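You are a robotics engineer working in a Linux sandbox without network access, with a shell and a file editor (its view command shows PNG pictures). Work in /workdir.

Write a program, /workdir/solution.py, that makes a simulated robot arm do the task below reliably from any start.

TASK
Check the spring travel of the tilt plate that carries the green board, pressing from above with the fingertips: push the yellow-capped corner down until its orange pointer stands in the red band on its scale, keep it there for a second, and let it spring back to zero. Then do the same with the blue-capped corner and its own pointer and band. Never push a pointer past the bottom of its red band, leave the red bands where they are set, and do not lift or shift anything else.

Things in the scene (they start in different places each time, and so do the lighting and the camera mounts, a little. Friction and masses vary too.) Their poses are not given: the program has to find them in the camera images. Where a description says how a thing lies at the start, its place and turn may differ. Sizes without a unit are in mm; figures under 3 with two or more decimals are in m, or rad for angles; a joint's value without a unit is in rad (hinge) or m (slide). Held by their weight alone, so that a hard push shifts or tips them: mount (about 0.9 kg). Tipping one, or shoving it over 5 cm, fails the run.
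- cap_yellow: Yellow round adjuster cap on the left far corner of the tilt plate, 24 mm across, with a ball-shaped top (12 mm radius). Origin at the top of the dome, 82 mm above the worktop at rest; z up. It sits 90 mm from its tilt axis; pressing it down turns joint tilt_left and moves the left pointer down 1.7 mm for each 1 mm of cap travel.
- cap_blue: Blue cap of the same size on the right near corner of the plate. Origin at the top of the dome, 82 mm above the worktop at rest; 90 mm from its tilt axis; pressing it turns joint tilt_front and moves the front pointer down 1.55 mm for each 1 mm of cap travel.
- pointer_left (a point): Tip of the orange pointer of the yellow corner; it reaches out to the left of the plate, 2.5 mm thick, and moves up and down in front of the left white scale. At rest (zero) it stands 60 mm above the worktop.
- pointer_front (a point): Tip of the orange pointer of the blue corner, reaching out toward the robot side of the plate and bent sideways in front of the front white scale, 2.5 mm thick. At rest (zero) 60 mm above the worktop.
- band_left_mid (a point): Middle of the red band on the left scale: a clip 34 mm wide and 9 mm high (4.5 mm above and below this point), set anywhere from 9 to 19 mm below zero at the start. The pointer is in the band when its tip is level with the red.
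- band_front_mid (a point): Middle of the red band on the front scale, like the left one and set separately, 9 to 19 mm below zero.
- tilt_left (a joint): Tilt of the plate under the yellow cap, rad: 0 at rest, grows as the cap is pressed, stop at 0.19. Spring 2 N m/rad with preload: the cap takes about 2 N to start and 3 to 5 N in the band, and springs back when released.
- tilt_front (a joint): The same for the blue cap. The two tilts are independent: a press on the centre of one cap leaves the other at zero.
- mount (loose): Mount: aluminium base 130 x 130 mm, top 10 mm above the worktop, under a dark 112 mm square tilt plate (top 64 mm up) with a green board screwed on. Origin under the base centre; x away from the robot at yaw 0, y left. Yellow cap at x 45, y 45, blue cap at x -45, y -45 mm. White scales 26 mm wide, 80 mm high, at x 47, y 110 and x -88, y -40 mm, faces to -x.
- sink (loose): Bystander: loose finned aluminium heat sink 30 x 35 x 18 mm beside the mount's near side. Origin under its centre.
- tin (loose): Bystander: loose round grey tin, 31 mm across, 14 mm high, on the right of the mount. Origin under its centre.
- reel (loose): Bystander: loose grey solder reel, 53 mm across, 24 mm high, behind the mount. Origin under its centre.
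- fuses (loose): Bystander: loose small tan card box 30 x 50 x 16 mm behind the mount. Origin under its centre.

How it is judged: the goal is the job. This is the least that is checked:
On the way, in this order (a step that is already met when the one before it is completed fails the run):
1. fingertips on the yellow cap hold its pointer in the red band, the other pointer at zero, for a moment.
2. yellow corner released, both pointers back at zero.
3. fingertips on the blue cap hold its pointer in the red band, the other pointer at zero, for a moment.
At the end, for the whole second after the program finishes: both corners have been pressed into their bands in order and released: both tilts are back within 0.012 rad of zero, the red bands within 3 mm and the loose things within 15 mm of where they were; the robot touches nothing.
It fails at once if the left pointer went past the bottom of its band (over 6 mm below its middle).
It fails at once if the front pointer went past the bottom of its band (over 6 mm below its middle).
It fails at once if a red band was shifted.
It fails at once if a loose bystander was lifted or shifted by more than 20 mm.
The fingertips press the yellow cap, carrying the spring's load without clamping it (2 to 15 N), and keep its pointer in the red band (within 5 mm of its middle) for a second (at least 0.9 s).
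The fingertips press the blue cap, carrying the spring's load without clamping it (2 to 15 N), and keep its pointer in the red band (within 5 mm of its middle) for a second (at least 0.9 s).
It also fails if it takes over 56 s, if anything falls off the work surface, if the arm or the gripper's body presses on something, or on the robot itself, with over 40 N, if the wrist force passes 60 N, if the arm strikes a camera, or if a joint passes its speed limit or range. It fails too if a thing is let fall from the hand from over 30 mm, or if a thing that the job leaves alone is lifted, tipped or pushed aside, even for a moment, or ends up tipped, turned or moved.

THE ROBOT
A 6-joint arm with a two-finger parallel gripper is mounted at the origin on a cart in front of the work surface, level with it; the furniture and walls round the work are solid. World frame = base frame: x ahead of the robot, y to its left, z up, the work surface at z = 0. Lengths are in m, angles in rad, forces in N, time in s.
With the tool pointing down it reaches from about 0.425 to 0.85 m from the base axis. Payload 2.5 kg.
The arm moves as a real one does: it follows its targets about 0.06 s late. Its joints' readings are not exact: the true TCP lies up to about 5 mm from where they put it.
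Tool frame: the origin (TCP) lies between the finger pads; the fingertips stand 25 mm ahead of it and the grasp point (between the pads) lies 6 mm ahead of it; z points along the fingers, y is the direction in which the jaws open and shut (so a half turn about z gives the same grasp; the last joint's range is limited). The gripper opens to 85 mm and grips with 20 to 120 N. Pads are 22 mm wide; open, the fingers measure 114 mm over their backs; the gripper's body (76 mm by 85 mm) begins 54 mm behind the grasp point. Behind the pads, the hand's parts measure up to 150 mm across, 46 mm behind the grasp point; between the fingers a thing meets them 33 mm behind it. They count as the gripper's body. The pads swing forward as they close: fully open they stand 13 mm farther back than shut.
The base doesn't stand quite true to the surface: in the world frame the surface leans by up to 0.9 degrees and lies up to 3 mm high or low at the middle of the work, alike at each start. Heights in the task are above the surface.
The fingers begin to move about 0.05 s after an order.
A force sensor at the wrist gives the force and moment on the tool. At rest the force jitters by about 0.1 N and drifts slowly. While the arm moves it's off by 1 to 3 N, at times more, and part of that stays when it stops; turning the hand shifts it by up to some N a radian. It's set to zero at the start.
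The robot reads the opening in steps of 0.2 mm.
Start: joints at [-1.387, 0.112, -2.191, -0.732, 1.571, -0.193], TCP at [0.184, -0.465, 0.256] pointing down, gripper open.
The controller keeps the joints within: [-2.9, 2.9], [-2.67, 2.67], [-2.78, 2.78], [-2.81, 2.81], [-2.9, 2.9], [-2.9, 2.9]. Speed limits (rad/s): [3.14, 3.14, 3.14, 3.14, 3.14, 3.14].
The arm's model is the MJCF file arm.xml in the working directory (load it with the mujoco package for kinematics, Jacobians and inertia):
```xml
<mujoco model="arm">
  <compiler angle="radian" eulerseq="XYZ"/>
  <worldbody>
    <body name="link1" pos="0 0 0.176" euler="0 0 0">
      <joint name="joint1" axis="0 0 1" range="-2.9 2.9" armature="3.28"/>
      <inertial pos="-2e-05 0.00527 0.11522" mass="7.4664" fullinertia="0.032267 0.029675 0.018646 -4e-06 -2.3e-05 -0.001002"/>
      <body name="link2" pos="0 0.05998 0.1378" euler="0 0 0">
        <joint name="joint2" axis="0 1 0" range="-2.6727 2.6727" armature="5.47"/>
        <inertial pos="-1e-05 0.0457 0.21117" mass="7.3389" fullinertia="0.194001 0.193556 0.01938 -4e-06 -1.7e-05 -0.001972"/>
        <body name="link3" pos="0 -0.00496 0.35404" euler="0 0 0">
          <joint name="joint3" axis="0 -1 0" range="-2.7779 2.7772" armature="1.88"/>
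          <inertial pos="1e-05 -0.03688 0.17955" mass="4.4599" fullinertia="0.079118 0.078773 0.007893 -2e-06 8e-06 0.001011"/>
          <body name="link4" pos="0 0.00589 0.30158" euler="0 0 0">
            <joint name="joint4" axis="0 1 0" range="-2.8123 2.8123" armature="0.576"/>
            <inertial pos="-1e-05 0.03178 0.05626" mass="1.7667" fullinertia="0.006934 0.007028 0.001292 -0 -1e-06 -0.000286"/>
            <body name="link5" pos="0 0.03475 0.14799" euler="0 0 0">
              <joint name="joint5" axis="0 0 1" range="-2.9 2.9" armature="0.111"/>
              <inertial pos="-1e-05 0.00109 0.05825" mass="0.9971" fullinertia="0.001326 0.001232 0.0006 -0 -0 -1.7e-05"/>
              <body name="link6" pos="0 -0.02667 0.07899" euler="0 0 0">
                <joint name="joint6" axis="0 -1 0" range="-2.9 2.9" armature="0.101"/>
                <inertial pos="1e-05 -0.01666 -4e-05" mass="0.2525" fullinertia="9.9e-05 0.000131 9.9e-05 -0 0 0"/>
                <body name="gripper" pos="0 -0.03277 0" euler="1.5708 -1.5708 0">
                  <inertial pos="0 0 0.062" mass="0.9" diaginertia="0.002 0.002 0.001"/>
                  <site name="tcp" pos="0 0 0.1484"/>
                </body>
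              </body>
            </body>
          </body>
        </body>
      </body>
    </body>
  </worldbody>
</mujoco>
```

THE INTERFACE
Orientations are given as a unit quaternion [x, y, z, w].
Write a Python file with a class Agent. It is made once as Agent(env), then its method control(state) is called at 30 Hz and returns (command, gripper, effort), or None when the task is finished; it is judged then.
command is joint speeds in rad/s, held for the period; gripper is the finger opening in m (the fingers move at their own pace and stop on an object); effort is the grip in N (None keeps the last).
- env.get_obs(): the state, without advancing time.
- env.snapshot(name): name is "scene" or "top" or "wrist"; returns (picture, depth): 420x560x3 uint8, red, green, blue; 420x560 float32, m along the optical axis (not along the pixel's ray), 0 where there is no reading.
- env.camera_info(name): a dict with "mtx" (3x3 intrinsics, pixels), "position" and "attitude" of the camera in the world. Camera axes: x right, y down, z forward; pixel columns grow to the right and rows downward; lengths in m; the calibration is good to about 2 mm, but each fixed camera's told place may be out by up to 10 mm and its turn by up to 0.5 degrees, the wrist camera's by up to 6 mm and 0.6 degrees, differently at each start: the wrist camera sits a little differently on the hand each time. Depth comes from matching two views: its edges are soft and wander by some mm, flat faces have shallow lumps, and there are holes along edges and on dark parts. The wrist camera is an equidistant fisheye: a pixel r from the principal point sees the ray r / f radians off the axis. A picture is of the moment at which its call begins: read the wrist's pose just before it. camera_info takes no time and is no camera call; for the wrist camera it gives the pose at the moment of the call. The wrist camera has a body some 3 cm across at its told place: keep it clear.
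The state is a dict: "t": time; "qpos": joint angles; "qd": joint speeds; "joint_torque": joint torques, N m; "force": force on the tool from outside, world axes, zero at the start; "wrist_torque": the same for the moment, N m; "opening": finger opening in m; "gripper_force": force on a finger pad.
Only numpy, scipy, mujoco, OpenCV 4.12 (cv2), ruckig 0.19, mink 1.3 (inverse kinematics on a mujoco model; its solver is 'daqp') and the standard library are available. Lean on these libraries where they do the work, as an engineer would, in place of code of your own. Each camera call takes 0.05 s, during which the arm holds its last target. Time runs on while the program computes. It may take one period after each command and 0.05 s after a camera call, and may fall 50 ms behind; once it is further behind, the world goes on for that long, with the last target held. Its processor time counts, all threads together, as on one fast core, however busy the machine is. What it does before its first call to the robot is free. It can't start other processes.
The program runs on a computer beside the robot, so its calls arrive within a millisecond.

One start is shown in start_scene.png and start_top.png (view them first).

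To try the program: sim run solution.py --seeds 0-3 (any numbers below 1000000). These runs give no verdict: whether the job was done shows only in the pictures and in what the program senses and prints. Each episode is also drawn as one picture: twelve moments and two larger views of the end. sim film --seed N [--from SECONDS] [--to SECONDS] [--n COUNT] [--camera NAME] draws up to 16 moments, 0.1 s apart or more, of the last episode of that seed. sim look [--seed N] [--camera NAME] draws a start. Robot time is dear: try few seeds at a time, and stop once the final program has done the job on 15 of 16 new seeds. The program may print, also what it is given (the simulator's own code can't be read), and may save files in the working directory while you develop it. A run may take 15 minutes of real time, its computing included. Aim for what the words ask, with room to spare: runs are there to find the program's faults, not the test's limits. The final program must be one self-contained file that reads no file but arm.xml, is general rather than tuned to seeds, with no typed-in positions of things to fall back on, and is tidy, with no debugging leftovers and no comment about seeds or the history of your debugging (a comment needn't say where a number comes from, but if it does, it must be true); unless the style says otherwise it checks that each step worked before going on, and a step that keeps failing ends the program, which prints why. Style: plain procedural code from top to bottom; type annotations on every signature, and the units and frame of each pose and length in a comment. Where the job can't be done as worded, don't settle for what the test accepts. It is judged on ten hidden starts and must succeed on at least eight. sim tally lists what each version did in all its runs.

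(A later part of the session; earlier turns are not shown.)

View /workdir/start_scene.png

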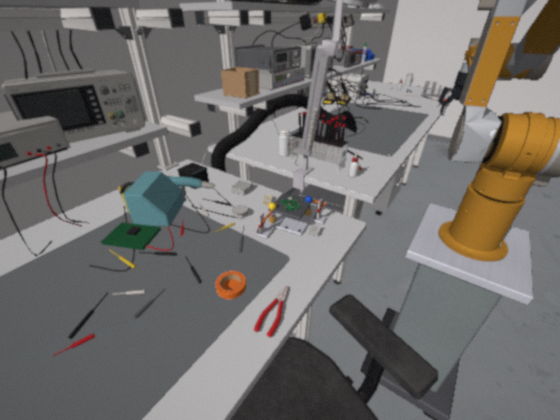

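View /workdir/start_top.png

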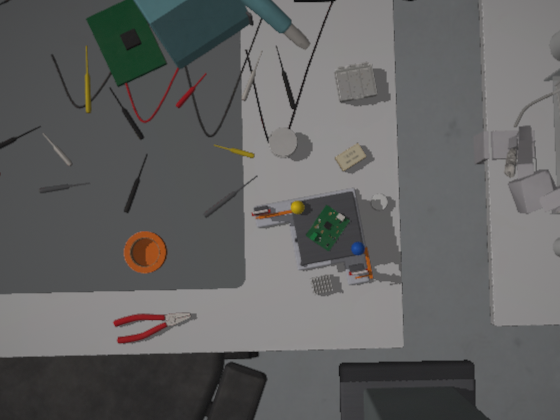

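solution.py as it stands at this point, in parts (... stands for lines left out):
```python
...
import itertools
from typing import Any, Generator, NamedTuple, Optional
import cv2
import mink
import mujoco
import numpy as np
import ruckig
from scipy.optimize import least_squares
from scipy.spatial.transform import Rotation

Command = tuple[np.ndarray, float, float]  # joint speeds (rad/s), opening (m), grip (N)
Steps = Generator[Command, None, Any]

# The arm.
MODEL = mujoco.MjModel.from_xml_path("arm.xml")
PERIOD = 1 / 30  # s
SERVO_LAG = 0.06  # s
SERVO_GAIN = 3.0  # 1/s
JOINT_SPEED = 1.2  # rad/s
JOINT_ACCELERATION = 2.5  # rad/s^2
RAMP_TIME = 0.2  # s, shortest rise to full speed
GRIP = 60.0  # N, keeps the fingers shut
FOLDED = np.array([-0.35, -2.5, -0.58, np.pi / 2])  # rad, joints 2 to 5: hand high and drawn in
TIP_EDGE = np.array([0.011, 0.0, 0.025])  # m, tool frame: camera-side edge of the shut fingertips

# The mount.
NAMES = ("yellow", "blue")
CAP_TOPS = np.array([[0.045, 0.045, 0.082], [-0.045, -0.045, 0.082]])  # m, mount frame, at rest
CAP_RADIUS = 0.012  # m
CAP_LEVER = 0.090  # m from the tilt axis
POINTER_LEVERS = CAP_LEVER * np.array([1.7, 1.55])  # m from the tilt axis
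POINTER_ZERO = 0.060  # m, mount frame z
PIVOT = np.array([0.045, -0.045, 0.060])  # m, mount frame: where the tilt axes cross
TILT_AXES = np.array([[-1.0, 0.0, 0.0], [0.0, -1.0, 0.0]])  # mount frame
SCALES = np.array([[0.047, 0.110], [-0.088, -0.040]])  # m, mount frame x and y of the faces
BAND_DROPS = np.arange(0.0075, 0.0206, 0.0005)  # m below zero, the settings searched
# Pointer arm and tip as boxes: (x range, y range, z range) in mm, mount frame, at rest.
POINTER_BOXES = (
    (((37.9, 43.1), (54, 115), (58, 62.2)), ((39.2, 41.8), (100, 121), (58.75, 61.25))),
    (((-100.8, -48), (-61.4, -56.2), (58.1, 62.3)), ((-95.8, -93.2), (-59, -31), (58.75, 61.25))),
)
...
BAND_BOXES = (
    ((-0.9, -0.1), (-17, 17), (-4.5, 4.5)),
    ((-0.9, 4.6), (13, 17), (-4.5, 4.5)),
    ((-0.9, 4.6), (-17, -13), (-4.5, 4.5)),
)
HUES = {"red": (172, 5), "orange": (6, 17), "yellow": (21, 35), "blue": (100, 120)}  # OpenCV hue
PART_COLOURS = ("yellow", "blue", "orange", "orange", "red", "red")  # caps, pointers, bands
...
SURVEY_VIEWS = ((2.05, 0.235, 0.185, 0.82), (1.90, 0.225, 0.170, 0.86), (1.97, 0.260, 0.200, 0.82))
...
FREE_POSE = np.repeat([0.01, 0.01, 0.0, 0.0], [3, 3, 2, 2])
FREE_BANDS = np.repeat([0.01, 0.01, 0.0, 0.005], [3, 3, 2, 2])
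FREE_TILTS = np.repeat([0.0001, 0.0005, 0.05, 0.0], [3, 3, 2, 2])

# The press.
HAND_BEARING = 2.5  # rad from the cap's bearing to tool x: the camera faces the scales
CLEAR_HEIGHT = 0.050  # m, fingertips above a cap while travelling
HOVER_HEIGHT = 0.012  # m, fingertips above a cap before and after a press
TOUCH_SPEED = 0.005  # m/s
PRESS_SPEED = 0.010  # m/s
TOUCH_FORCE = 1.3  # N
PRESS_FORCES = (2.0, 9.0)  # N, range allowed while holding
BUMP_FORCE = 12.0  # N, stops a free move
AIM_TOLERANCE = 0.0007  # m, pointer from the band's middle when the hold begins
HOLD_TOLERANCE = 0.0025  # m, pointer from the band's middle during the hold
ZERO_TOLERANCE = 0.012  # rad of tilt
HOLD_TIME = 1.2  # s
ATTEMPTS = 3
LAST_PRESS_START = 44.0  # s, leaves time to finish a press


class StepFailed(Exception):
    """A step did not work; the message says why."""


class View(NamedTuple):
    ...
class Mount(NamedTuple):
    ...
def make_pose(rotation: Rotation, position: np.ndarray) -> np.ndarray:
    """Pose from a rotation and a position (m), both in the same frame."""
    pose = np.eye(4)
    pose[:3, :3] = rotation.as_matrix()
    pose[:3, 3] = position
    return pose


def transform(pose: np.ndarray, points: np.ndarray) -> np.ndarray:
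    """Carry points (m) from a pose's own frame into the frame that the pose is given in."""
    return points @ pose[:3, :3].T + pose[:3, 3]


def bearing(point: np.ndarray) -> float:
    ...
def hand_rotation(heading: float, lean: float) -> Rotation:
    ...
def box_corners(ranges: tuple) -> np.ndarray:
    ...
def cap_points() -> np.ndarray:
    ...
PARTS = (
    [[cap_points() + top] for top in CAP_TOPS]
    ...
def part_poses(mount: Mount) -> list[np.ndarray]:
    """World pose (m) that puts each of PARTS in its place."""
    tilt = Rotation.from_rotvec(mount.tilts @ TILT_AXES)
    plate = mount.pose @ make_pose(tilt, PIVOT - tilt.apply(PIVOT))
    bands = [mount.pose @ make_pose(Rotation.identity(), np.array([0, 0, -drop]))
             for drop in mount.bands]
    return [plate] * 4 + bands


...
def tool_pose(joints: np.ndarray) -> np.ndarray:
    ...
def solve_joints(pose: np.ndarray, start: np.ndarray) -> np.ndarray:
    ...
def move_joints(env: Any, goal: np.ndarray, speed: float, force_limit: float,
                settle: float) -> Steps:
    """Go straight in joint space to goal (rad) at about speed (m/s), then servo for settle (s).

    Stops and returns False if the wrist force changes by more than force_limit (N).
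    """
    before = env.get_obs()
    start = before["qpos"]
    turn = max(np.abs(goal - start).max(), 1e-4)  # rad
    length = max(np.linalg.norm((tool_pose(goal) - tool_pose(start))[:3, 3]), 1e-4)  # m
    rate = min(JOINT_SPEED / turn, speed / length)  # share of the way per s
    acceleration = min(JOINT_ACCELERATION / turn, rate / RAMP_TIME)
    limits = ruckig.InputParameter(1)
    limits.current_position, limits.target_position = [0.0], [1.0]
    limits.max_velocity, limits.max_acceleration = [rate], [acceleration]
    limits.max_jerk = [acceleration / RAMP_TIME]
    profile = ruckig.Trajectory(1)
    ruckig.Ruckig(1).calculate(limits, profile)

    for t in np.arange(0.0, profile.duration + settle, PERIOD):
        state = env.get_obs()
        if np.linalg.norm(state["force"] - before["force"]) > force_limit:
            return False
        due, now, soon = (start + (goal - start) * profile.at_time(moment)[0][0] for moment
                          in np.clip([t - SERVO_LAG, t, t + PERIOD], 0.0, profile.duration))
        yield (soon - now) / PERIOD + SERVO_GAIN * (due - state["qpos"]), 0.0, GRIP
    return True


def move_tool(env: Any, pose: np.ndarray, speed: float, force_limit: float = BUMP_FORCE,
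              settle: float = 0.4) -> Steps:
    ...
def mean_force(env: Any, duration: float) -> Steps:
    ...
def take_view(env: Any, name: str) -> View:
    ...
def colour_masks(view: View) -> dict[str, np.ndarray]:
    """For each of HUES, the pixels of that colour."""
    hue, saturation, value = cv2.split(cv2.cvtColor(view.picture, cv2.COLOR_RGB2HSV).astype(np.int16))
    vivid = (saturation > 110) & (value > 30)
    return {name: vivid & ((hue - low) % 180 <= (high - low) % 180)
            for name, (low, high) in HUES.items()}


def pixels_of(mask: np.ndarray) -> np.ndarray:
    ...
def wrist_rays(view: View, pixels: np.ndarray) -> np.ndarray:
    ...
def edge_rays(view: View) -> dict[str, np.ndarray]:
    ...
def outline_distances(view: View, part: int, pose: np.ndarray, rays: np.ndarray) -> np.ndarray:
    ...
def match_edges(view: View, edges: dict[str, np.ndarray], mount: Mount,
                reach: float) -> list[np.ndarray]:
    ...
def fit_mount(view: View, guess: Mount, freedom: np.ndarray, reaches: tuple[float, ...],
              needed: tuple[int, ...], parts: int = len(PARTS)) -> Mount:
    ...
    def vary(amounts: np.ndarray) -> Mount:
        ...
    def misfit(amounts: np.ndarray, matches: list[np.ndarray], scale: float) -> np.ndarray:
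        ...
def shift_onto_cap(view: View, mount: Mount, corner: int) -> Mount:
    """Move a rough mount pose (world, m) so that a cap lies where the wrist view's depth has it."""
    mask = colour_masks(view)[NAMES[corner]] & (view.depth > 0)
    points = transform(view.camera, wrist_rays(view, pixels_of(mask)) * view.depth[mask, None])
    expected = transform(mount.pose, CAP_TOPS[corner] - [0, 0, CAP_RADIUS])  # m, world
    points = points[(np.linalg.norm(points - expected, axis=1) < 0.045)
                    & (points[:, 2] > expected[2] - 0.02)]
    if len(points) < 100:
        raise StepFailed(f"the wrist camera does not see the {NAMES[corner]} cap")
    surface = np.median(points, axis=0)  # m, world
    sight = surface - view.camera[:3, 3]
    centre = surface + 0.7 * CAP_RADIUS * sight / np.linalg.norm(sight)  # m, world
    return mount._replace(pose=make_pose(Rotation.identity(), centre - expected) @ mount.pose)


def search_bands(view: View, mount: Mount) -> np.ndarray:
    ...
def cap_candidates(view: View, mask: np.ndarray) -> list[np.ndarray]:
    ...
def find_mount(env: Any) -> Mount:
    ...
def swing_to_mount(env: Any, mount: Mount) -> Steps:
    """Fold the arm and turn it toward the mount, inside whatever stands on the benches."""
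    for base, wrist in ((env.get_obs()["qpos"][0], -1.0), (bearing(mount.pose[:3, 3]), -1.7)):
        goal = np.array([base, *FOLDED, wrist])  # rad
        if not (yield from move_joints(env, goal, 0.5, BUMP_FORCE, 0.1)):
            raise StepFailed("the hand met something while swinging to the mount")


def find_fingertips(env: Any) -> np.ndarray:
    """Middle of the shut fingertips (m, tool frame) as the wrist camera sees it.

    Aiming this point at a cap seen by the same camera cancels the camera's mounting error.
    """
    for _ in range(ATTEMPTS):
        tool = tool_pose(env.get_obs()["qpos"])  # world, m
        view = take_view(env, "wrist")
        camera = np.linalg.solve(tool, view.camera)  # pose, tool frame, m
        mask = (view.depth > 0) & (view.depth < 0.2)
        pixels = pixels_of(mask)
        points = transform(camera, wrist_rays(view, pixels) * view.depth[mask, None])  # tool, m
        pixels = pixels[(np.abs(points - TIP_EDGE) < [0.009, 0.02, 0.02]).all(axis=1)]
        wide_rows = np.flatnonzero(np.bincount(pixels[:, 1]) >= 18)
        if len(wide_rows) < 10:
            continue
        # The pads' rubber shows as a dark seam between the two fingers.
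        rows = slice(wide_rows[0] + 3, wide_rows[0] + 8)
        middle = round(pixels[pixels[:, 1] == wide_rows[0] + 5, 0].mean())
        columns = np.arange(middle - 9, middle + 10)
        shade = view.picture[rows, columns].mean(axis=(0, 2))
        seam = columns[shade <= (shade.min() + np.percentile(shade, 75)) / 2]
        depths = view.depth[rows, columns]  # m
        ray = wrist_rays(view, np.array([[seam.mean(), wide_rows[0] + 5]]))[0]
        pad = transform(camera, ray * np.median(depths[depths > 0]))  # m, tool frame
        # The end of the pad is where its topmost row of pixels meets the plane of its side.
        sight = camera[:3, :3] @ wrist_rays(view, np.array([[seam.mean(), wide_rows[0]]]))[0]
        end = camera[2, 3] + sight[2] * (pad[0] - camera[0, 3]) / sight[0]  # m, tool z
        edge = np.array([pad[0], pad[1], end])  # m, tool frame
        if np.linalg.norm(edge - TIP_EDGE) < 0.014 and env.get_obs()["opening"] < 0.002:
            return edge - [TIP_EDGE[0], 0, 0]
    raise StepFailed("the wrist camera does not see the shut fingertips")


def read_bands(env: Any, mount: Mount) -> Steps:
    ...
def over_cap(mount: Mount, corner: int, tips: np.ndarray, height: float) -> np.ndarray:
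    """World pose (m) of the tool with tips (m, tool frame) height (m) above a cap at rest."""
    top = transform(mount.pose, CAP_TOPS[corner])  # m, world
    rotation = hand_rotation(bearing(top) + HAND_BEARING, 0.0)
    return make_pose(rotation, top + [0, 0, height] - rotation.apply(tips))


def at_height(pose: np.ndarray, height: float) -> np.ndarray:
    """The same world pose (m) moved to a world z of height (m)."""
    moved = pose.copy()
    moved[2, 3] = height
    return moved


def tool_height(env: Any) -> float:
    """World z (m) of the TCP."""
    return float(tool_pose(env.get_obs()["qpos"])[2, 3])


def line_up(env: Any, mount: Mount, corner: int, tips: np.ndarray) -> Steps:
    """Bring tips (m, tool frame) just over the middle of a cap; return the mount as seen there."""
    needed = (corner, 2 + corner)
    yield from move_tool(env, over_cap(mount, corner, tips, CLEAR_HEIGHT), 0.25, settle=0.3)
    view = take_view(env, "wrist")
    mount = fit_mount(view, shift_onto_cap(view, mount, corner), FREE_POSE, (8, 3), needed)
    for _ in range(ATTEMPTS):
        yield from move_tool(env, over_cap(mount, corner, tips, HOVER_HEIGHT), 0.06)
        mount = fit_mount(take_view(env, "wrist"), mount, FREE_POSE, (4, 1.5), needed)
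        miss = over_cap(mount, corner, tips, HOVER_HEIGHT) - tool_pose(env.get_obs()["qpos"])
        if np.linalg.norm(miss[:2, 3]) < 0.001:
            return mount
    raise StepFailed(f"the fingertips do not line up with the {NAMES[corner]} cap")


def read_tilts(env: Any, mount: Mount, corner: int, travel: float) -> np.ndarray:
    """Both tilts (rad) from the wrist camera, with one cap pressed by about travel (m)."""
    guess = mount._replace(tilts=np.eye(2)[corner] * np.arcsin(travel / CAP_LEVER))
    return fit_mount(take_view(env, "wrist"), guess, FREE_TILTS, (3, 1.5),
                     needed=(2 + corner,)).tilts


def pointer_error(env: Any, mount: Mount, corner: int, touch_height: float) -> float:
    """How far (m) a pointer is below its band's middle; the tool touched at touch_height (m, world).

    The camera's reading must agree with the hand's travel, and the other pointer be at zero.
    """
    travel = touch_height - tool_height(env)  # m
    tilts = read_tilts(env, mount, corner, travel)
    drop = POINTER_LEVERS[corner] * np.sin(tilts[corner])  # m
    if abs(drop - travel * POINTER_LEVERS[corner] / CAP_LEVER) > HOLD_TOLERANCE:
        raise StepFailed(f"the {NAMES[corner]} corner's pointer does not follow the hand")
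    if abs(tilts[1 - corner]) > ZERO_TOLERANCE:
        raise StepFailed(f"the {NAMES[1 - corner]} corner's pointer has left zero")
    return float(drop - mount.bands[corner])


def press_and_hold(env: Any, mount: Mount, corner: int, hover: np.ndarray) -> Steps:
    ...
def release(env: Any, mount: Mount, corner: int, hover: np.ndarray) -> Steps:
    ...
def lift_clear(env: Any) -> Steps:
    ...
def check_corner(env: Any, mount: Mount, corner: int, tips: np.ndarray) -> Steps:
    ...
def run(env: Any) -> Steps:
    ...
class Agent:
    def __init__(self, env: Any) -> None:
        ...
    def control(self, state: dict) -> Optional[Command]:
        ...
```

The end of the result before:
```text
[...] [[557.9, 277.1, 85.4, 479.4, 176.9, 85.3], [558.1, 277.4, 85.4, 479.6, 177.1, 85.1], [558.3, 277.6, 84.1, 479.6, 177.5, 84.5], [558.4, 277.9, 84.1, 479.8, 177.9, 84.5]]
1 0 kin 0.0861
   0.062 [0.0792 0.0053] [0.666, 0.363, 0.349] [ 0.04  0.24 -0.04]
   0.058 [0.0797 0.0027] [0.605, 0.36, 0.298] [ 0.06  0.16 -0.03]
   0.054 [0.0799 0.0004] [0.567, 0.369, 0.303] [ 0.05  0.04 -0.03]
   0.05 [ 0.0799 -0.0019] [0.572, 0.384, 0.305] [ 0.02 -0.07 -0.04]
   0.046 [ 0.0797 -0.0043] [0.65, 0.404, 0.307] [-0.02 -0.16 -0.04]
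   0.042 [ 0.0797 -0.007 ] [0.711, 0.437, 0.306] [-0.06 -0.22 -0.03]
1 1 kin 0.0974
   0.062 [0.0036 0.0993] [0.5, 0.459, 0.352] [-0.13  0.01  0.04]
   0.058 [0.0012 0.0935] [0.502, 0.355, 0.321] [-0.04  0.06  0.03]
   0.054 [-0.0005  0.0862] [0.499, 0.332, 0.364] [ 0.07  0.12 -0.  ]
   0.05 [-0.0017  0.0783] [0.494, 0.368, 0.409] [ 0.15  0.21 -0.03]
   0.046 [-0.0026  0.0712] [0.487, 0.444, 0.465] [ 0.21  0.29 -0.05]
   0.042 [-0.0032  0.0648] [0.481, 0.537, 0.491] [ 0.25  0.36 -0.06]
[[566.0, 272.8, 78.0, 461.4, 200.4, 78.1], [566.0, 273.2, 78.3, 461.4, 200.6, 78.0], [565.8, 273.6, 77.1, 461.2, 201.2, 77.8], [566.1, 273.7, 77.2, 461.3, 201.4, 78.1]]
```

```bash
cd /workdir; python - <<'E'
s=open('solution.py').read()
def r(a,b):
    global s
    assert s.count(a)==1,a
    s=s.replace(a,b)
r("PIVOT = np.array([0.045, -0.045, 0.060])","PIVOT = np.array([0.045, -0.045, 0.056])")
r("TIP_EDGE = np.array([0.011, 0.0, 0.025])  # m, tool frame: camera-side edge of the shut fingertips",
  "TIPS = np.array([0.0, 0.0, 0.025])  # m, tool frame: middle of the shut fingertips\nTIP_EDGE = np.array([0.011, 0.0, 0.0213])  # m, tool frame: their end as it shows in depth")
r("return edge - [TIP_EDGE[0], 0, 0]","return TIPS + edge - TIP_EDGE")
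r("HOVER_HEIGHT = 0.012","HOVER_HEIGHT = 0.007")
r("LAST_PRESS_START = 44.0","LAST_PRESS_START = 42.0")
r("""        rows = slice(wide_rows[0] + 3, wide_rows[0] + 8)
        middle = round(pixels[pixels[:, 1] == wide_rows[0] + 5, 0].mean())
""","""        end_row, pad_row = wide_rows[0], wide_rows[5]
        rows = slice(pad_row - 2, pad_row + 3)
        middle = round(pixels[pixels[:, 1] == pad_row, 0].mean())
""")
r("[[seam.mean(), wide_rows[0] + 5]]","[[seam.mean(), pad_row]]")
r("[[seam.mean(), wide_rows[0]]]","[[seam.mean(), end_row]]")
r('''def at_height(pose: np.ndarray, height: float) -> np.ndarray:
    """The same world pose (m) moved to a world z of height (m)."""
    moved = pose.copy()
    moved[2, 3] = height
    return moved
''','''def pressing(mount: Mount, corner: int, touch: np.ndarray, travel: float) -> np.ndarray:
    """World pose (m) of the tool pressing a cap by travel (m) from its world pose touch (m).

    The hand follows the dome outward as it rolls, so that friction does not drag the mount.
    """
    tilt = np.arcsin(travel / CAP_LEVER)  # rad
    outward = mount.pose[:3, :3] @ np.cross(TILT_AXES[corner], [0, 0, 1])  # world
    roll = (CAP_TOPS[corner, 2] - PIVOT[2]) * np.sin(tilt) - CAP_LEVER * (1 - np.cos(tilt))  # m
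    return shifted(touch, roll * outward - [0, 0, travel])
''')
r('''def transform(pose''','''def shifted(pose: np.ndarray, shift: np.ndarray) -> np.ndarray:
    """A pose moved by shift (m), both in the same frame."""
    return make_pose(Rotation.identity(), shift) @ pose


def transform(pose''')
r("make_pose(Rotation.identity(), centre - expected) @ mount.pose","shifted(mount.pose, centre - expected)")
r("""    bands = [mount.pose @ make_pose(Rotation.identity(), np.array([0, 0, -drop]))
             for drop in mount.bands]
    return [plate] * 4 + bands
""","""    return [plate] * 4 + [shifted(mount.pose, -drop * mount.pose[:3, 2]) for drop in mount.bands]
""")
r("# The arm.\n","UP = np.array([0.0, 0.0, 1.0])\n\n# The arm.\n")
s=s.replace("np.cross(TILT_AXES[corner], [0, 0, 1])","np.cross(TILT_AXES[corner], UP)").replace("roll * outward - [0, 0, travel]","roll * outward - travel * UP")
r('''def tool_height(env: Any) -> float:
    """World z (m) of the TCP."""
    return float(tool_pose(env.get_obs()["qpos"])[2, 3])
''','''def travel_from(env: Any, touch: np.ndarray) -> float:
    """How far (m) the tool is now below the world pose touch (m)."""
    return float(touch[2, 3] - tool_pose(env.get_obs()["qpos"])[2, 3])
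''')
a=s.index("def pointer_error");b=s.index("def run(")
s=s[:a]+'''def pointer_error(env: Any, mount: Mount, corner: int, touch: np.ndarray) -> float:
    """How far (m) a pointer is below its band's middle, pressing from the world pose touch (m).

    The camera's reading must agree with the hand's travel, and the other pointer be at zero.
    """
    travel = travel_from(env, touch)  # m
    tilts = read_tilts(env, mount, corner, travel)
    drop = POINTER_LEVERS[corner] * np.sin(tilts[corner])  # m
    if abs(drop - travel * POINTER_LEVERS[corner] / CAP_LEVER) > HOLD_TOLERANCE:
        raise StepFailed(f"the {NAMES[corner]} corner's pointer does not follow the hand")
    if abs(tilts[1 - corner]) > ZERO_TOLERANCE:
        raise StepFailed(f"the {NAMES[1 - corner]} corner's pointer has left zero")
    return float(drop - mount.bands[corner])


def touch_cap(env: Any, corner: int, hover: np.ndarray) -> Steps:
    """Creep down from the world pose hover (m); return the world pose (m) at first contact."""
    lowest = shifted(hover, -(HOVER_HEIGHT + TOUCH_SEARCH) * UP)  # world, m
    goal = solve_joints(lowest, env.get_obs()["qpos"])
    if (yield from move_joints(env, goal, TOUCH_SPEED, TOUCH_FORCE, 0.1)):
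        raise StepFailed(f"the fingertips did not meet the {NAMES[corner]} cap")
    return tool_pose(env.get_obs()["qpos"])


def press_into_band(env: Any, mount: Mount, corner: int, touch: np.ndarray) -> Steps:
    """Press a cap from the world pose touch (m) until its pointer is at the band's middle."""
    ratio = POINTER_LEVERS[corner] / CAP_LEVER
    travel = (mount.bands[corner] - STOP_SHORT) / ratio  # m
    for _ in range(1 + ATTEMPTS):
        yield from move_tool(env, pressing(mount, corner, touch, travel), PRESS_SPEED,
                             PRESS_FORCES[1])
        error = pointer_error(env, mount, corner, touch)  # m
        if abs(error) < AIM_TOLERANCE:
            return
        travel = travel_from(env, touch) - error / ratio
    raise StepFailed(f"the {NAMES[corner]} corner's pointer does not settle in its band")


def hold(env: Any, mount: Mount, corner: int, touch: np.ndarray, unloaded: float) -> Steps:
    """Keep a cap pressed from the world pose touch (m), watching its pointer and the force.

    unloaded is the upward force (N, world z) that the sensor read before the touch.
    """
    began = env.get_obs()["t"]
    while env.get_obs()["t"] - began < HOLD_TIME:
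        force = (yield from mean_force(env, 0.3)) - unloaded  # N
        error = pointer_error(env, mount, corner, touch)  # m
        if abs(error) > HOLD_TOLERANCE or not PRESS_FORCES[0] < force < PRESS_FORCES[1]:
            raise StepFailed(f"hold lost: pointer {error * 1000:+.1f} mm off, {force:.1f} N")
    print(f"{NAMES[corner]}: held {env.get_obs()['t'] - began:.1f} s with {force:.1f} N, "
          f"pointer {abs(error) * 1000:.1f} mm from the band's middle")


def release(env: Any, mount: Mount, corner: int, touch: np.ndarray) -> Steps:
    """Let a cap up to the world pose touch (m), leave it, and check both pointers are at zero."""
    yield from move_tool(env, touch, 2 * PRESS_SPEED, settle=0.0)
    yield from move_tool(env, shifted(touch, HOVER_HEIGHT * UP), 3 * PRESS_SPEED)
    for _ in range(ATTEMPTS):
        if np.abs(read_tilts(env, mount, corner, 0.0)).max() < ZERO_TOLERANCE:
            print(f"{NAMES[corner]}: released, both pointers back at zero")
            return
        yield from mean_force(env, 0.3)
    raise StepFailed(f"the {NAMES[corner]} corner did not spring back to zero")


def lift_clear(env: Any) -> Steps:
    """Raise the hand straight up by CLEAR_HEIGHT, whatever load it sheds."""
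    above = shifted(tool_pose(env.get_obs()["qpos"]), CLEAR_HEIGHT * UP)  # world, m
    yield from move_tool(env, above, 0.08, np.inf, settle=0.1)


def check_corner(env: Any, mount: Mount, corner: int, tips: np.ndarray) -> Steps:
    """Press, hold and release one cap with tips (m, tool frame), trying again on a failure."""
    for _ in range(ATTEMPTS):
        if env.get_obs()["t"] > LAST_PRESS_START:
            raise StepFailed(f"no time is left for the {NAMES[corner]} corner")
        try:
            mount = yield from line_up(env, mount, corner, tips)
            unloaded = yield from mean_force(env, 0.2)  # N
            hover = over_cap(mount, corner, tips, HOVER_HEIGHT)  # world, m
            touch = yield from touch_cap(env, corner, hover)  # world, m
            yield from press_into_band(env, mount, corner, touch)
            yield from hold(env, mount, corner, touch, unloaded)
            yield from release(env, mount, corner, touch)
        except StepFailed as failure:
            print(f"{NAMES[corner]}: attempt failed: {failure}")
            yield from lift_clear(env)
        else:
            yield from lift_clear(env)
            return
    raise StepFailed(f"every attempt at the {NAMES[corner]} corner failed")


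'''+s[b:]
r("TOUCH_SPEED = ","TOUCH_SEARCH = 0.005  # m, searched below where the cap is seen\nSTOP_SHORT = 0.003  # m, pointer above the band's middle when it is first read\nTOUCH_SPEED = ")
open('solution.py','w').write(s)
t=open('tail.txt').read()
t=t.replace(",_ph=","=").replace(",press_and_hold","").replace("(th-tool_height(env))","travel_from(env,th)").replace("(th-LOG","(th[2,3]-LOG")
open('tail.txt','w').write(t)
E
cat solution.py tail.txt > dev.py; sim run dev.py --seeds 0-2; python ana.py 2 3 4
```

View /workdir/a.png

```text
seed 0: ran (32.6 s, 0.13 s of it while the program computed)
  peaks (forces smoothed over 0.04 s; joint_speed as a share of its limit): {'wrist_N': 4.85, 'joint_speed': 0.38}
  printed:
     tips [-0.7  1.9 19.2]
    bands: left 9.3 mm, front 10.4 mm below zero
      t 13.8 vis -3.70 kin -3.02 other 0.0001 touchgap 2.23 [0.4 0.7]
      t 14.9 vis -0.45 kin +0.54 other 0.0011 touchgap 2.23 [0.7 1. ]
      t 15.3 vis -0.44 kin +0.51 other 0.0009 touchgap 2.23 [0.7 1. ]
      t 15.7 vis -0.43 kin +0.51 other 0.0010 touchgap 2.23 [0.7 1. ]
      t 16.0 vis -0.45 kin +0.49 other 0.0011 touchgap 2.23 [0.7 1. ]
      t 16.4 vis -0.44 kin +0.51 other 0.0010 touchgap 2.23 [0.7 1. ]
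    yellow: held 1.4 s with 3.5 N, pointer 0.4 mm from the band's middle
    yellow: released, both pointers back at zero
      t 25.4 vis -3.49 kin -2.90 other 0.0004 touchgap 0.80 [-1.3  0.2]
      t 26.6 vis -0.17 kin +0.52 other 0.0005 touchgap 0.80 [-1.7  0.6]
      t 26.9 vis -0.20 kin +0.53 other 0.0004 touchgap 0.80 [-1.7  0.6]
      t 27.3 vis -0.20 kin +0.52 other 0.0006 touchgap 0.80 [-1.7  0.6]
      t 27.6 vis -0.24 kin +0.50 other 0.0006 touchgap 0.80 [-1.7  0.6]
      t 28.0 vis -0.26 kin +0.50 other 0.0005 touchgap 0.80 [-1.7  0.6]
    blue: held 1.4 s with 3.7 N, pointer 0.3 mm from the band's middle
    blue: released, both pointers back at zero
    done: both corners checked
     log 4
seed 1: ran (33.76 s, 0.16 s of it while the program computed)
  peaks (forces smoothed over 0.04 s; joint_speed as a share of its limit): {'wrist_N': 6.28, 'joint_speed': 0.38}
  printed:
     tips [-0.4 -4.3 21.5]
    bands: left 16.8 mm, front 11.8 mm below zero
      t 14.6 vis -4.11 kin -2.88 other -0.0004 touchgap 0.85 [-0.8  2. ]
      t 15.7 vis -0.35 kin +1.15 other -0.0003 touchgap 0.85 [-0.9  2.4]
      t 16.1 vis -0.35 kin +1.14 other -0.0002 touchgap 0.85 [-0.9  2.4]
      t 16.4 vis -0.49 kin +1.07 other -0.0004 touchgap 0.85 [-0.8  2.4]
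      t 16.8 vis -0.48 kin +1.07 other -0.0004 touchgap 0.85 [-0.8  2.4]
      t 17.1 vis -0.48 kin +1.06 other -0.0004 touchgap 0.85 [-0.8  2.4]
    yellow: held 1.4 s with 4.7 N, pointer 0.5 mm from the band's middle
    yellow: released, both pointers back at zero
      t 26.6 vis -3.43 kin -2.69 other 0.0015 touchgap 0.72 [-1.7 -0.5]
      t 27.7 vis -0.15 kin +0.83 other 0.0013 touchgap 0.72 [-2.1 -0.6]
      t 28.0 vis -0.14 kin +0.80 other 0.0015 touchgap 0.72 [-2.  -0.5]
      t 28.4 vis -0.19 kin +0.77 other 0.0016 touchgap 0.72 [-1.9 -0.5]
      t 28.7 vis -0.32 kin +0.68 other 0.0015 touchgap 0.72 [-1.8 -0.5]
      t 29.1 vis -0.28 kin +0.67 other 0.0014 touchgap 0.72 [-1.8 -0.5]
    blue: held 1.4 s with 4.4 N, pointer 0.3 mm from the band's middle
    blue: released, both pointers back at zero
    done: both corners checked
     log 3
seed 2: ran (34.3 s, 0.2 s of it while the program computed)
  peaks (forces smoothed over 0.04 s; joint_speed as a share of its limit): {'wrist_N': 5.45, 'joint_speed': 0.38}
  printed:
     tips [-3.   0.7 24.3]
    bands: left 12.5 mm, front 14.3 mm below zero
      t 14.4 vis -3.91 kin -3.07 other 0.0011 touchgap -0.35 [0.4 1.6]
      t 15.6 vis -0.31 kin +0.79 other 0.0009 touchgap -0.35 [0.6 2. ]
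      t 15.9 vis +0.12 kin +1.05 other 0.0010 touchgap -0.35 [0.6 2. ]
      t 16.3 vis +0.06 kin +1.07 other 0.0011 touchgap -0.35 [0.6 2. ]
      t 16.6 vis +0.03 kin +1.05 other 0.0008 touchgap -0.35 [0.6 2. ]
      t 17.0 vis +0.04 kin +1.07 other 0.0009 touchgap -0.35 [0.6 2. ]
    yellow: held 1.4 s with 4.1 N, pointer 0.0 mm from the band's middle
    yellow: released, both pointers back at zero
      t 26.9 vis -3.60 kin -2.91 other 0.0005 touchgap -1.36 [-1.8  0.5]
      t 28.1 vis -0.18 kin +0.67 other 0.0006 touchgap -1.36 [-2.3  0.8]
      t 28.4 vis -0.18 kin +0.65 other 0.0007 touchgap -1.36 [-2.2  0.8]
      t 28.8 vis -0.02 kin +0.86 other 0.0006 touchgap -1.36 [-2.3  0.8]
      t 29.1 vis +0.02 kin +0.88 other 0.0004 touchgap -1.36 [-2.3  0.7]
      t 29.5 vis +0.03 kin +0.88 other 0.0004 touchgap -1.36 [-2.3  0.7]
    blue: held 1.4 s with 3.6 N, pointer 0.0 mm from the band's middle
    blue: released, both pointers back at zero
    done: both corners checked
     log 2
seed 0 drawn, picture: /workdir/pics/film_14_0.png
seed 1 drawn, picture: /workdir/pics/film_14_1.png
seed 2 drawn, picture: /workdir/pics/film_14_2.png
3 run
```

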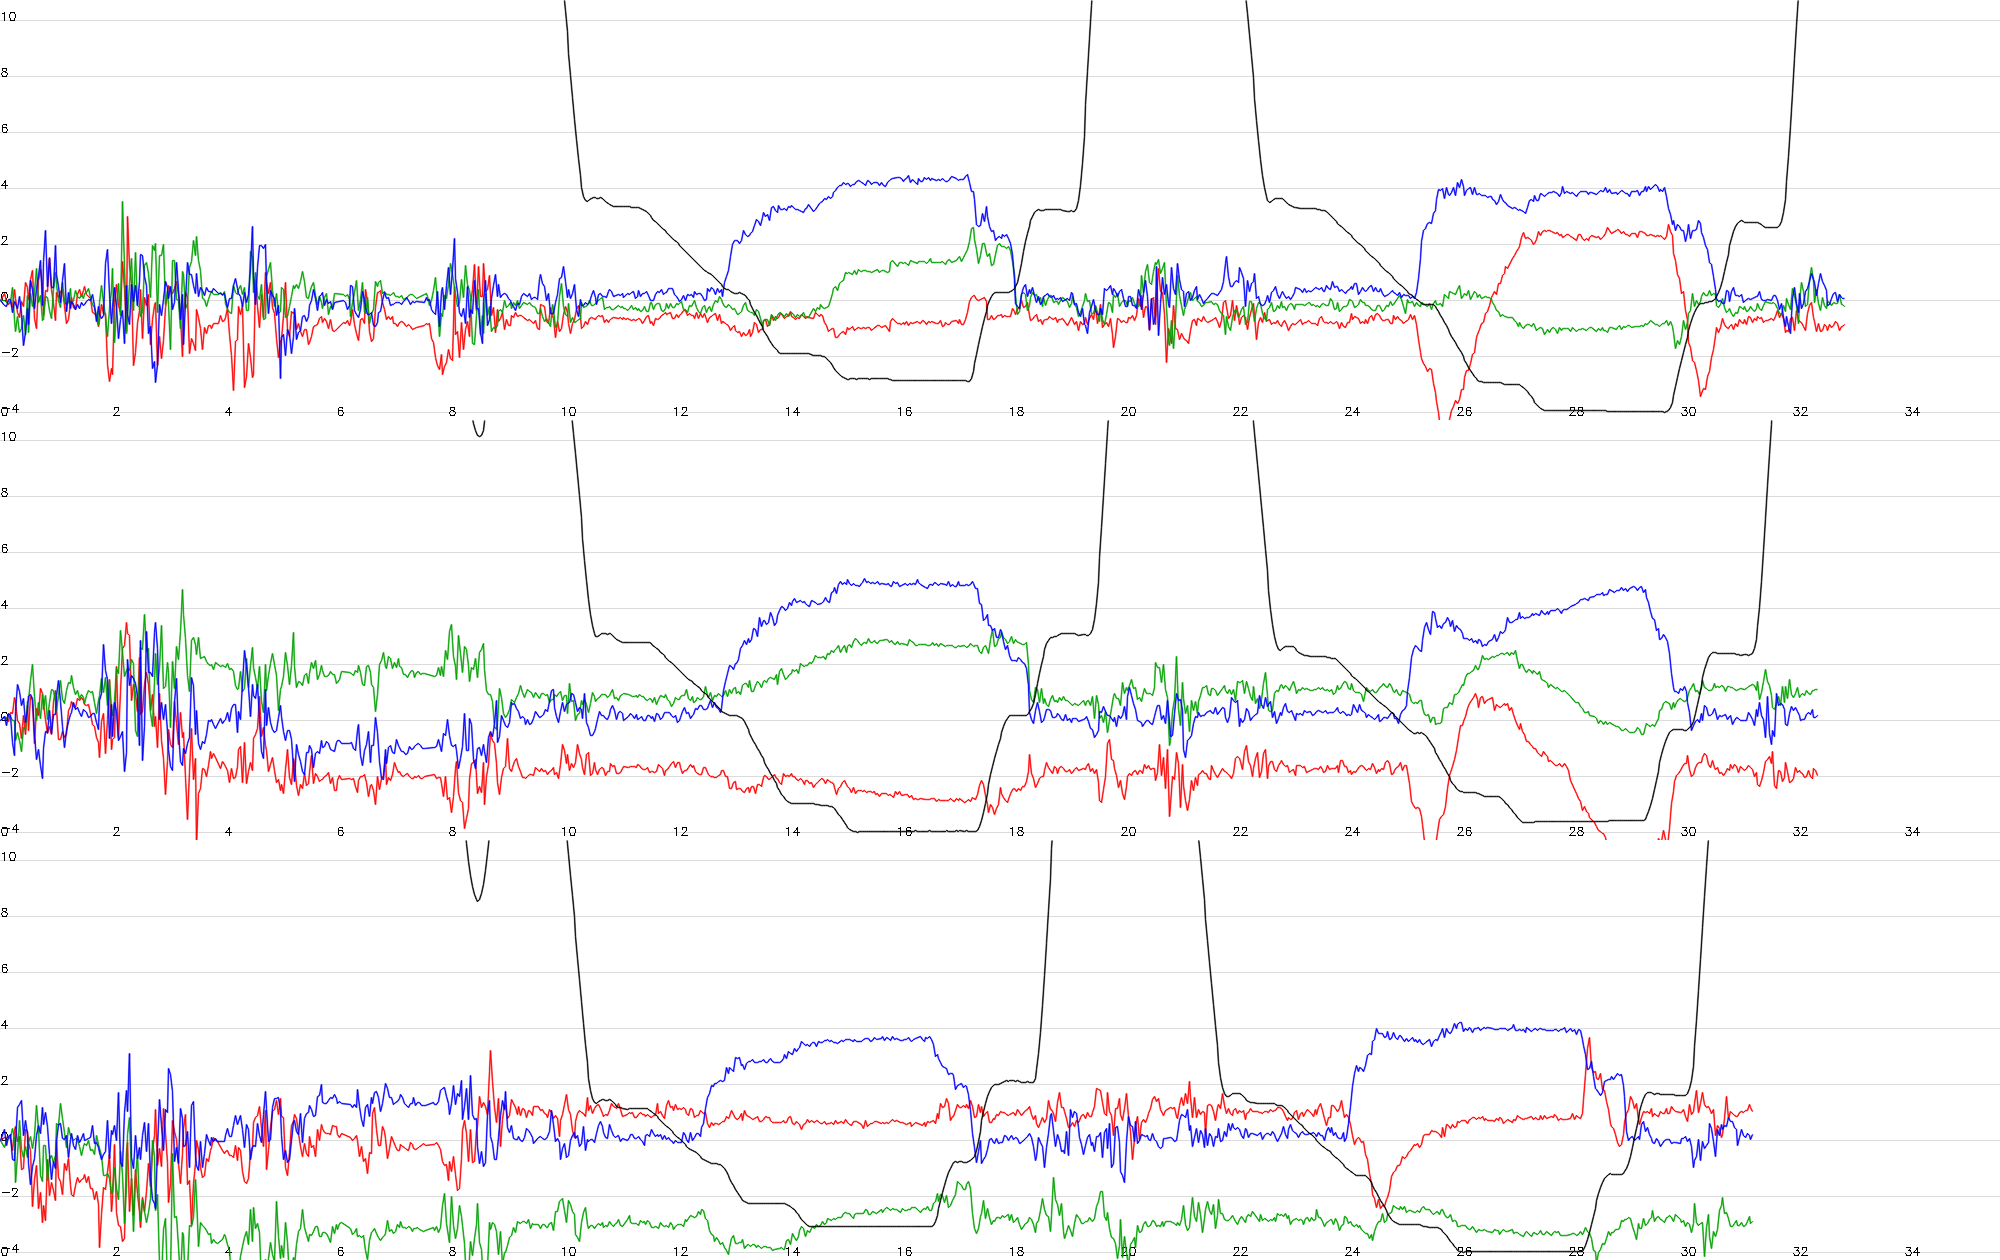

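```bash
cd /workdir; python - <<'E'
s=open('solution.py').read()
def r(a,b):
    global s
    assert s.count(a)==1,a
    s=s.replace(a,b)
r("HOVER_HEIGHT = 0.007","HOVER_HEIGHT = 0.008");r("TOUCH_SEARCH = 0.005","TOUCH_SEARCH = 0.006")
r("ZERO_TOLERANCE = 0.012","FOLLOW_TOLERANCE = 0.003  # m, between the pointer as seen and as the hand's travel puts it\nZERO_TOLERANCE = 0.012")
r("/ CAP_LEVER) > HOLD_TOLERANCE","/ CAP_LEVER) > FOLLOW_TOLERANCE")
r("UP = np.array([0.0, 0.0, 1.0])","UP = np.array([0.0, 0.0, 1.0])  # unit vector, world or mount frame")
r("top + [0, 0, height] -","top + height * UP -")
r("expected = transform(mount.pose, CAP_TOPS[corner] - [0, 0, CAP_RADIUS])","expected = transform(mount.pose, CAP_TOPS[corner] - CAP_RADIUS * UP)")
r("""    hue, saturation, value = cv2.split(cv2.cvtColor(view.picture, cv2.COLOR_RGB2HSV).astype(np.int16))
""","""    hsv = cv2.cvtColor(view.picture, cv2.COLOR_RGB2HSV)
    hue, saturation, value = cv2.split(hsv.astype(np.int16))
""")
r("""    for base, wrist in ((env.get_obs()["qpos"][0], -1.0), (bearing(mount.pose[:3, 3]), -1.7)):
""","""    # Joints 1 and 6 (rad): the hand turns so that its camera does not stick outward.
    for base, wrist in ((env.get_obs()["qpos"][0], -1.0), (bearing(mount.pose[:3, 3]), -1.7)):
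""")
r("    start = before[\"qpos\"]\n","    start = before[\"qpos\"]  # rad\n")
r("""        miss = over_cap(mount, corner, tips, HOVER_HEIGHT) - tool_pose(env.get_obs()["qpos"])
        if np.linalg.norm(miss[:2, 3]) < 0.001:""","""        wanted = over_cap(mount, corner, tips, HOVER_HEIGHT)  # world, m
        if np.linalg.norm((wanted - tool_pose(env.get_obs()["qpos"]))[:2, 3]) < LINE_UP_TOLERANCE:""")
r("AIM_TOLERANCE = 0.0007","LINE_UP_TOLERANCE = 0.0012  # m, fingertips beside the middle of a cap\nAIM_TOLERANCE = 0.0007")
r("view.depth[mask, None])\n    expected","view.depth[mask, None])\n    # Keep the points (m, world) that are near the expected cap and well above the worktop.\n    expected")
r("        mask = (view.depth > 0) & (view.depth < 0.2)\n","        mask = (view.depth > 0) & (view.depth < 0.2)  # m\n")
open('solution.py','w').write(s)
E
awk 'length>100' solution.py; sed -n 15,105p solution.py; sim run solution.py --seeds 100-105
```

```text
import itertools
from typing import Any, Generator, NamedTuple, Optional

import cv2
import mink
import mujoco
import numpy as np
import ruckig
from scipy.optimize import least_squares
from scipy.spatial.transform import Rotation

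Command = tuple[np.ndarray, float, float]  # joint speeds (rad/s), opening (m), grip (N)
Steps = Generator[Command, None, Any]

UP = np.array([0.0, 0.0, 1.0])  # unit vector, world or mount frame

# The arm.
MODEL = mujoco.MjModel.from_xml_path("arm.xml")
PERIOD = 1 / 30  # s
SERVO_LAG = 0.06  # s
SERVO_GAIN = 3.0  # 1/s
JOINT_SPEED = 1.2  # rad/s
JOINT_ACCELERATION = 2.5  # rad/s^2
RAMP_TIME = 0.2  # s, shortest rise to full speed
GRIP = 60.0  # N, keeps the fingers shut
FOLDED = np.array([-0.35, -2.5, -0.58, np.pi / 2])  # rad, joints 2 to 5: hand high and drawn in
TIPS = np.array([0.0, 0.0, 0.025])  # m, tool frame: middle of the shut fingertips
TIP_EDGE = np.array([0.011, 0.0, 0.0213])  # m, tool frame: their end as it shows in depth

# The mount.
NAMES = ("yellow", "blue")
CAP_TOPS = np.array([[0.045, 0.045, 0.082], [-0.045, -0.045, 0.082]])  # m, mount frame, at rest
CAP_RADIUS = 0.012  # m
CAP_LEVER = 0.090  # m from the tilt axis
POINTER_LEVERS = CAP_LEVER * np.array([1.7, 1.55])  # m from the tilt axis
POINTER_ZERO = 0.060  # m, mount frame z
PIVOT = np.array([0.045, -0.045, 0.056])  # m, mount frame: where the tilt axes cross
TILT_AXES = np.array([[-1.0, 0.0, 0.0], [0.0, -1.0, 0.0]])  # mount frame
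SCALES = np.array([[0.047, 0.110], [-0.088, -0.040]])  # m, mount frame x and y of the faces
BAND_DROPS = np.arange(0.0075, 0.0206, 0.0005)  # m below zero, the settings searched
# Pointer arm and tip as boxes: (x range, y range, z range) in mm, mount frame, at rest.
POINTER_BOXES = (
    (((37.9, 43.1), (54, 115), (58, 62.2)), ((39.2, 41.8), (100, 121), (58.75, 61.25))),
    (((-100.8, -48), (-61.4, -56.2), (58.1, 62.3)), ((-95.8, -93.2), (-59, -31), (58.75, 61.25))),
)
# Band front and side lugs as boxes: ranges in mm, mount axes, from its middle on the scale's face.
BAND_BOXES = (
    ((-0.9, -0.1), (-17, 17), (-4.5, 4.5)),
    ((-0.9, 4.6), (13, 17), (-4.5, 4.5)),
    ((-0.9, 4.6), (-17, -13), (-4.5, 4.5)),
)
HUES = {"red": (172, 5), "orange": (6, 17), "yellow": (21, 35), "blue": (100, 120)}  # OpenCV hue
PART_COLOURS = ("yellow", "blue", "orange", "orange", "red", "red")  # caps, pointers, bands

# Low views of both scales from the left: camera bearing from the mount, counted from the mount's
# bearing from the robot (rad), level distance (m), world height (m), tool lean from upright (rad).
SURVEY_VIEWS = ((2.05, 0.235, 0.185, 0.82), (1.90, 0.225, 0.170, 0.86), (1.97, 0.260, 0.200, 0.82))

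# How far a fit may stray from its guess: mount shift (m) and turn (rad), mount frame,
# tilts (rad), band drops (m). Zero holds the value fixed.
FREE_POSE = np.repeat([0.01, 0.01, 0.0, 0.0], [3, 3, 2, 2])
FREE_BANDS = np.repeat([0.01, 0.01, 0.0, 0.005], [3, 3, 2, 2])
FREE_TILTS = np.repeat([0.0001, 0.0005, 0.05, 0.0], [3, 3, 2, 2])

# The press.
HAND_BEARING = 2.5  # rad from the cap's bearing to tool x: the camera faces the scales
CLEAR_HEIGHT = 0.050  # m, fingertips above a cap while travelling
HOVER_HEIGHT = 0.008  # m, fingertips above a cap before and after a press
TOUCH_SEARCH = 0.006  # m, searched below where the cap is seen
STOP_SHORT = 0.003  # m, pointer above the band's middle when it is first read
TOUCH_SPEED = 0.005  # m/s
PRESS_SPEED = 0.010  # m/s
TOUCH_FORCE = 1.3  # N
PRESS_FORCES = (2.0, 9.0)  # N, range allowed while holding
BUMP_FORCE = 12.0  # N, stops a free move
LINE_UP_TOLERANCE = 0.0012  # m, fingertips beside the middle of a cap
AIM_TOLERANCE = 0.0007  # m, pointer from the band's middle when the hold begins
HOLD_TOLERANCE = 0.0025  # m, pointer from the band's middle during the hold
FOLLOW_TOLERANCE = 0.003  # m, between the pointer as seen and as the hand's travel puts it
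ZERO_TOLERANCE = 0.012  # rad of tilt
HOLD_TIME = 1.2  # s
ATTEMPTS = 3
LAST_PRESS_START = 42.0  # s, leaves time to finish a press


class StepFailed(Exception):
    """A step did not work; the message says why."""


class View(NamedTuple):
    camera: np.ndarray  # pose, world frame, m
seed 100: ran (42.5 s, 0.35 s of it while the program computed)
  peaks (forces smoothed over 0.04 s; joint_speed as a share of its limit): {'wrist_N': 5.85, 'joint_speed': 0.38}
  printed:
    bands: left 19.6 mm, front 19.4 mm below zero
    yellow: held 1.4 s with 5.0 N, pointer 0.4 mm from the band's middle
    yellow: released, both pointers back at zero
    blue: attempt failed: the blue corner's pointer does not follow the hand
    blue: attempt failed: the blue corner's pointer does not follow the hand
    blue: attempt failed: the wrist camera cannot make out a blue part
    stopped: every attempt at the blue corner failed
seed 101: ran (34.05 s, 0.12 s of it while the program computed)
  peaks (forces smoothed over 0.04 s; joint_speed as a share of its limit): {'wrist_N': 6.05, 'joint_speed': 0.38}
  printed:
    bands: left 14.2 mm, front 12.7 mm below zero
    yellow: held 1.4 s with 4.7 N, pointer 0.1 mm from the band's middle
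    yellow: released, both pointers back at zero
    blue: held 1.4 s with 4.5 N, pointer 0.4 mm from the band's middle
    blue: released, both pointers back at zero
    done: both corners checked
seed 102: ran (34.05 s, 0.05 s of it while the program computed)
  peaks (forces smoothed over 0.04 s; joint_speed as a share of its limit): {'wrist_N': 6.03, 'joint_speed': 0.38}
  printed:
    bands: left 11.2 mm, front 17.5 mm below zero
    yellow: held 1.4 s with 3.9 N, pointer 0.2 mm from the band's middle
    yellow: released, both pointers back at zero
    blue: held 1.4 s with 4.7 N, pointer 0.1 mm from the band's middle
    blue: released, both pointers back at zero
    done: both corners checked
seed 103: ran (10.46 s, 0.28 s of it while the program computed)
  peaks (forces smoothed over 0.04 s; joint_speed as a share of its limit): {'wrist_N': 1.1, 'joint_speed': 0.38}
  printed:
    stopped: could not read the bands: the wrist camera cannot make out a red part
seed 104: ran (34.38 s, 0.14 s of it while the program computed)
  peaks (forces smoothed over 0.04 s; joint_speed as a share of its limit): {'wrist_N': 7.69, 'joint_speed': 0.38}
  printed:
    bands: left 14.9 mm, front 12.0 mm below zero
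    yellow: held 1.4 s with 4.5 N, pointer 0.3 mm from the band's middle
    yellow: released, both pointers back at zero
    blue: held 1.4 s with 5.1 N, pointer 0.1 mm from the band's middle
    blue: released, both pointers back at zero
    done: both corners checked
seed 105: ran (33.68 s, 0.15 s of it while the program computed)
  peaks (forces smoothed over 0.04 s; joint_speed as a share of its limit): {'wrist_N': 5.4, 'joint_speed': 0.38}
  printed:
    bands: left 16.4 mm, front 11.9 mm below zero
    yellow: held 1.4 s with 4.7 N, pointer 0.1 mm from the band's middle
    yellow: released, both pointers back at zero
    blue: held 1.4 s with 3.7 N, pointer 0.2 mm from the band's middle
    blue: released, both pointers back at zero
    done: both corners checked
seed 100 drawn, picture: /workdir/pics/film_20_100.png
seed 101 drawn, picture: /workdir/pics/film_20_101.png
seed 102 drawn, picture: /workdir/pics/film_20_102.png
seed 103 drawn, picture: /workdir/pics/film_20_103.png
seed 104 drawn, picture: /workdir/pics/film_20_104.png
seed 105 drawn, picture: /workdir/pics/film_20_105.png
6 run
```

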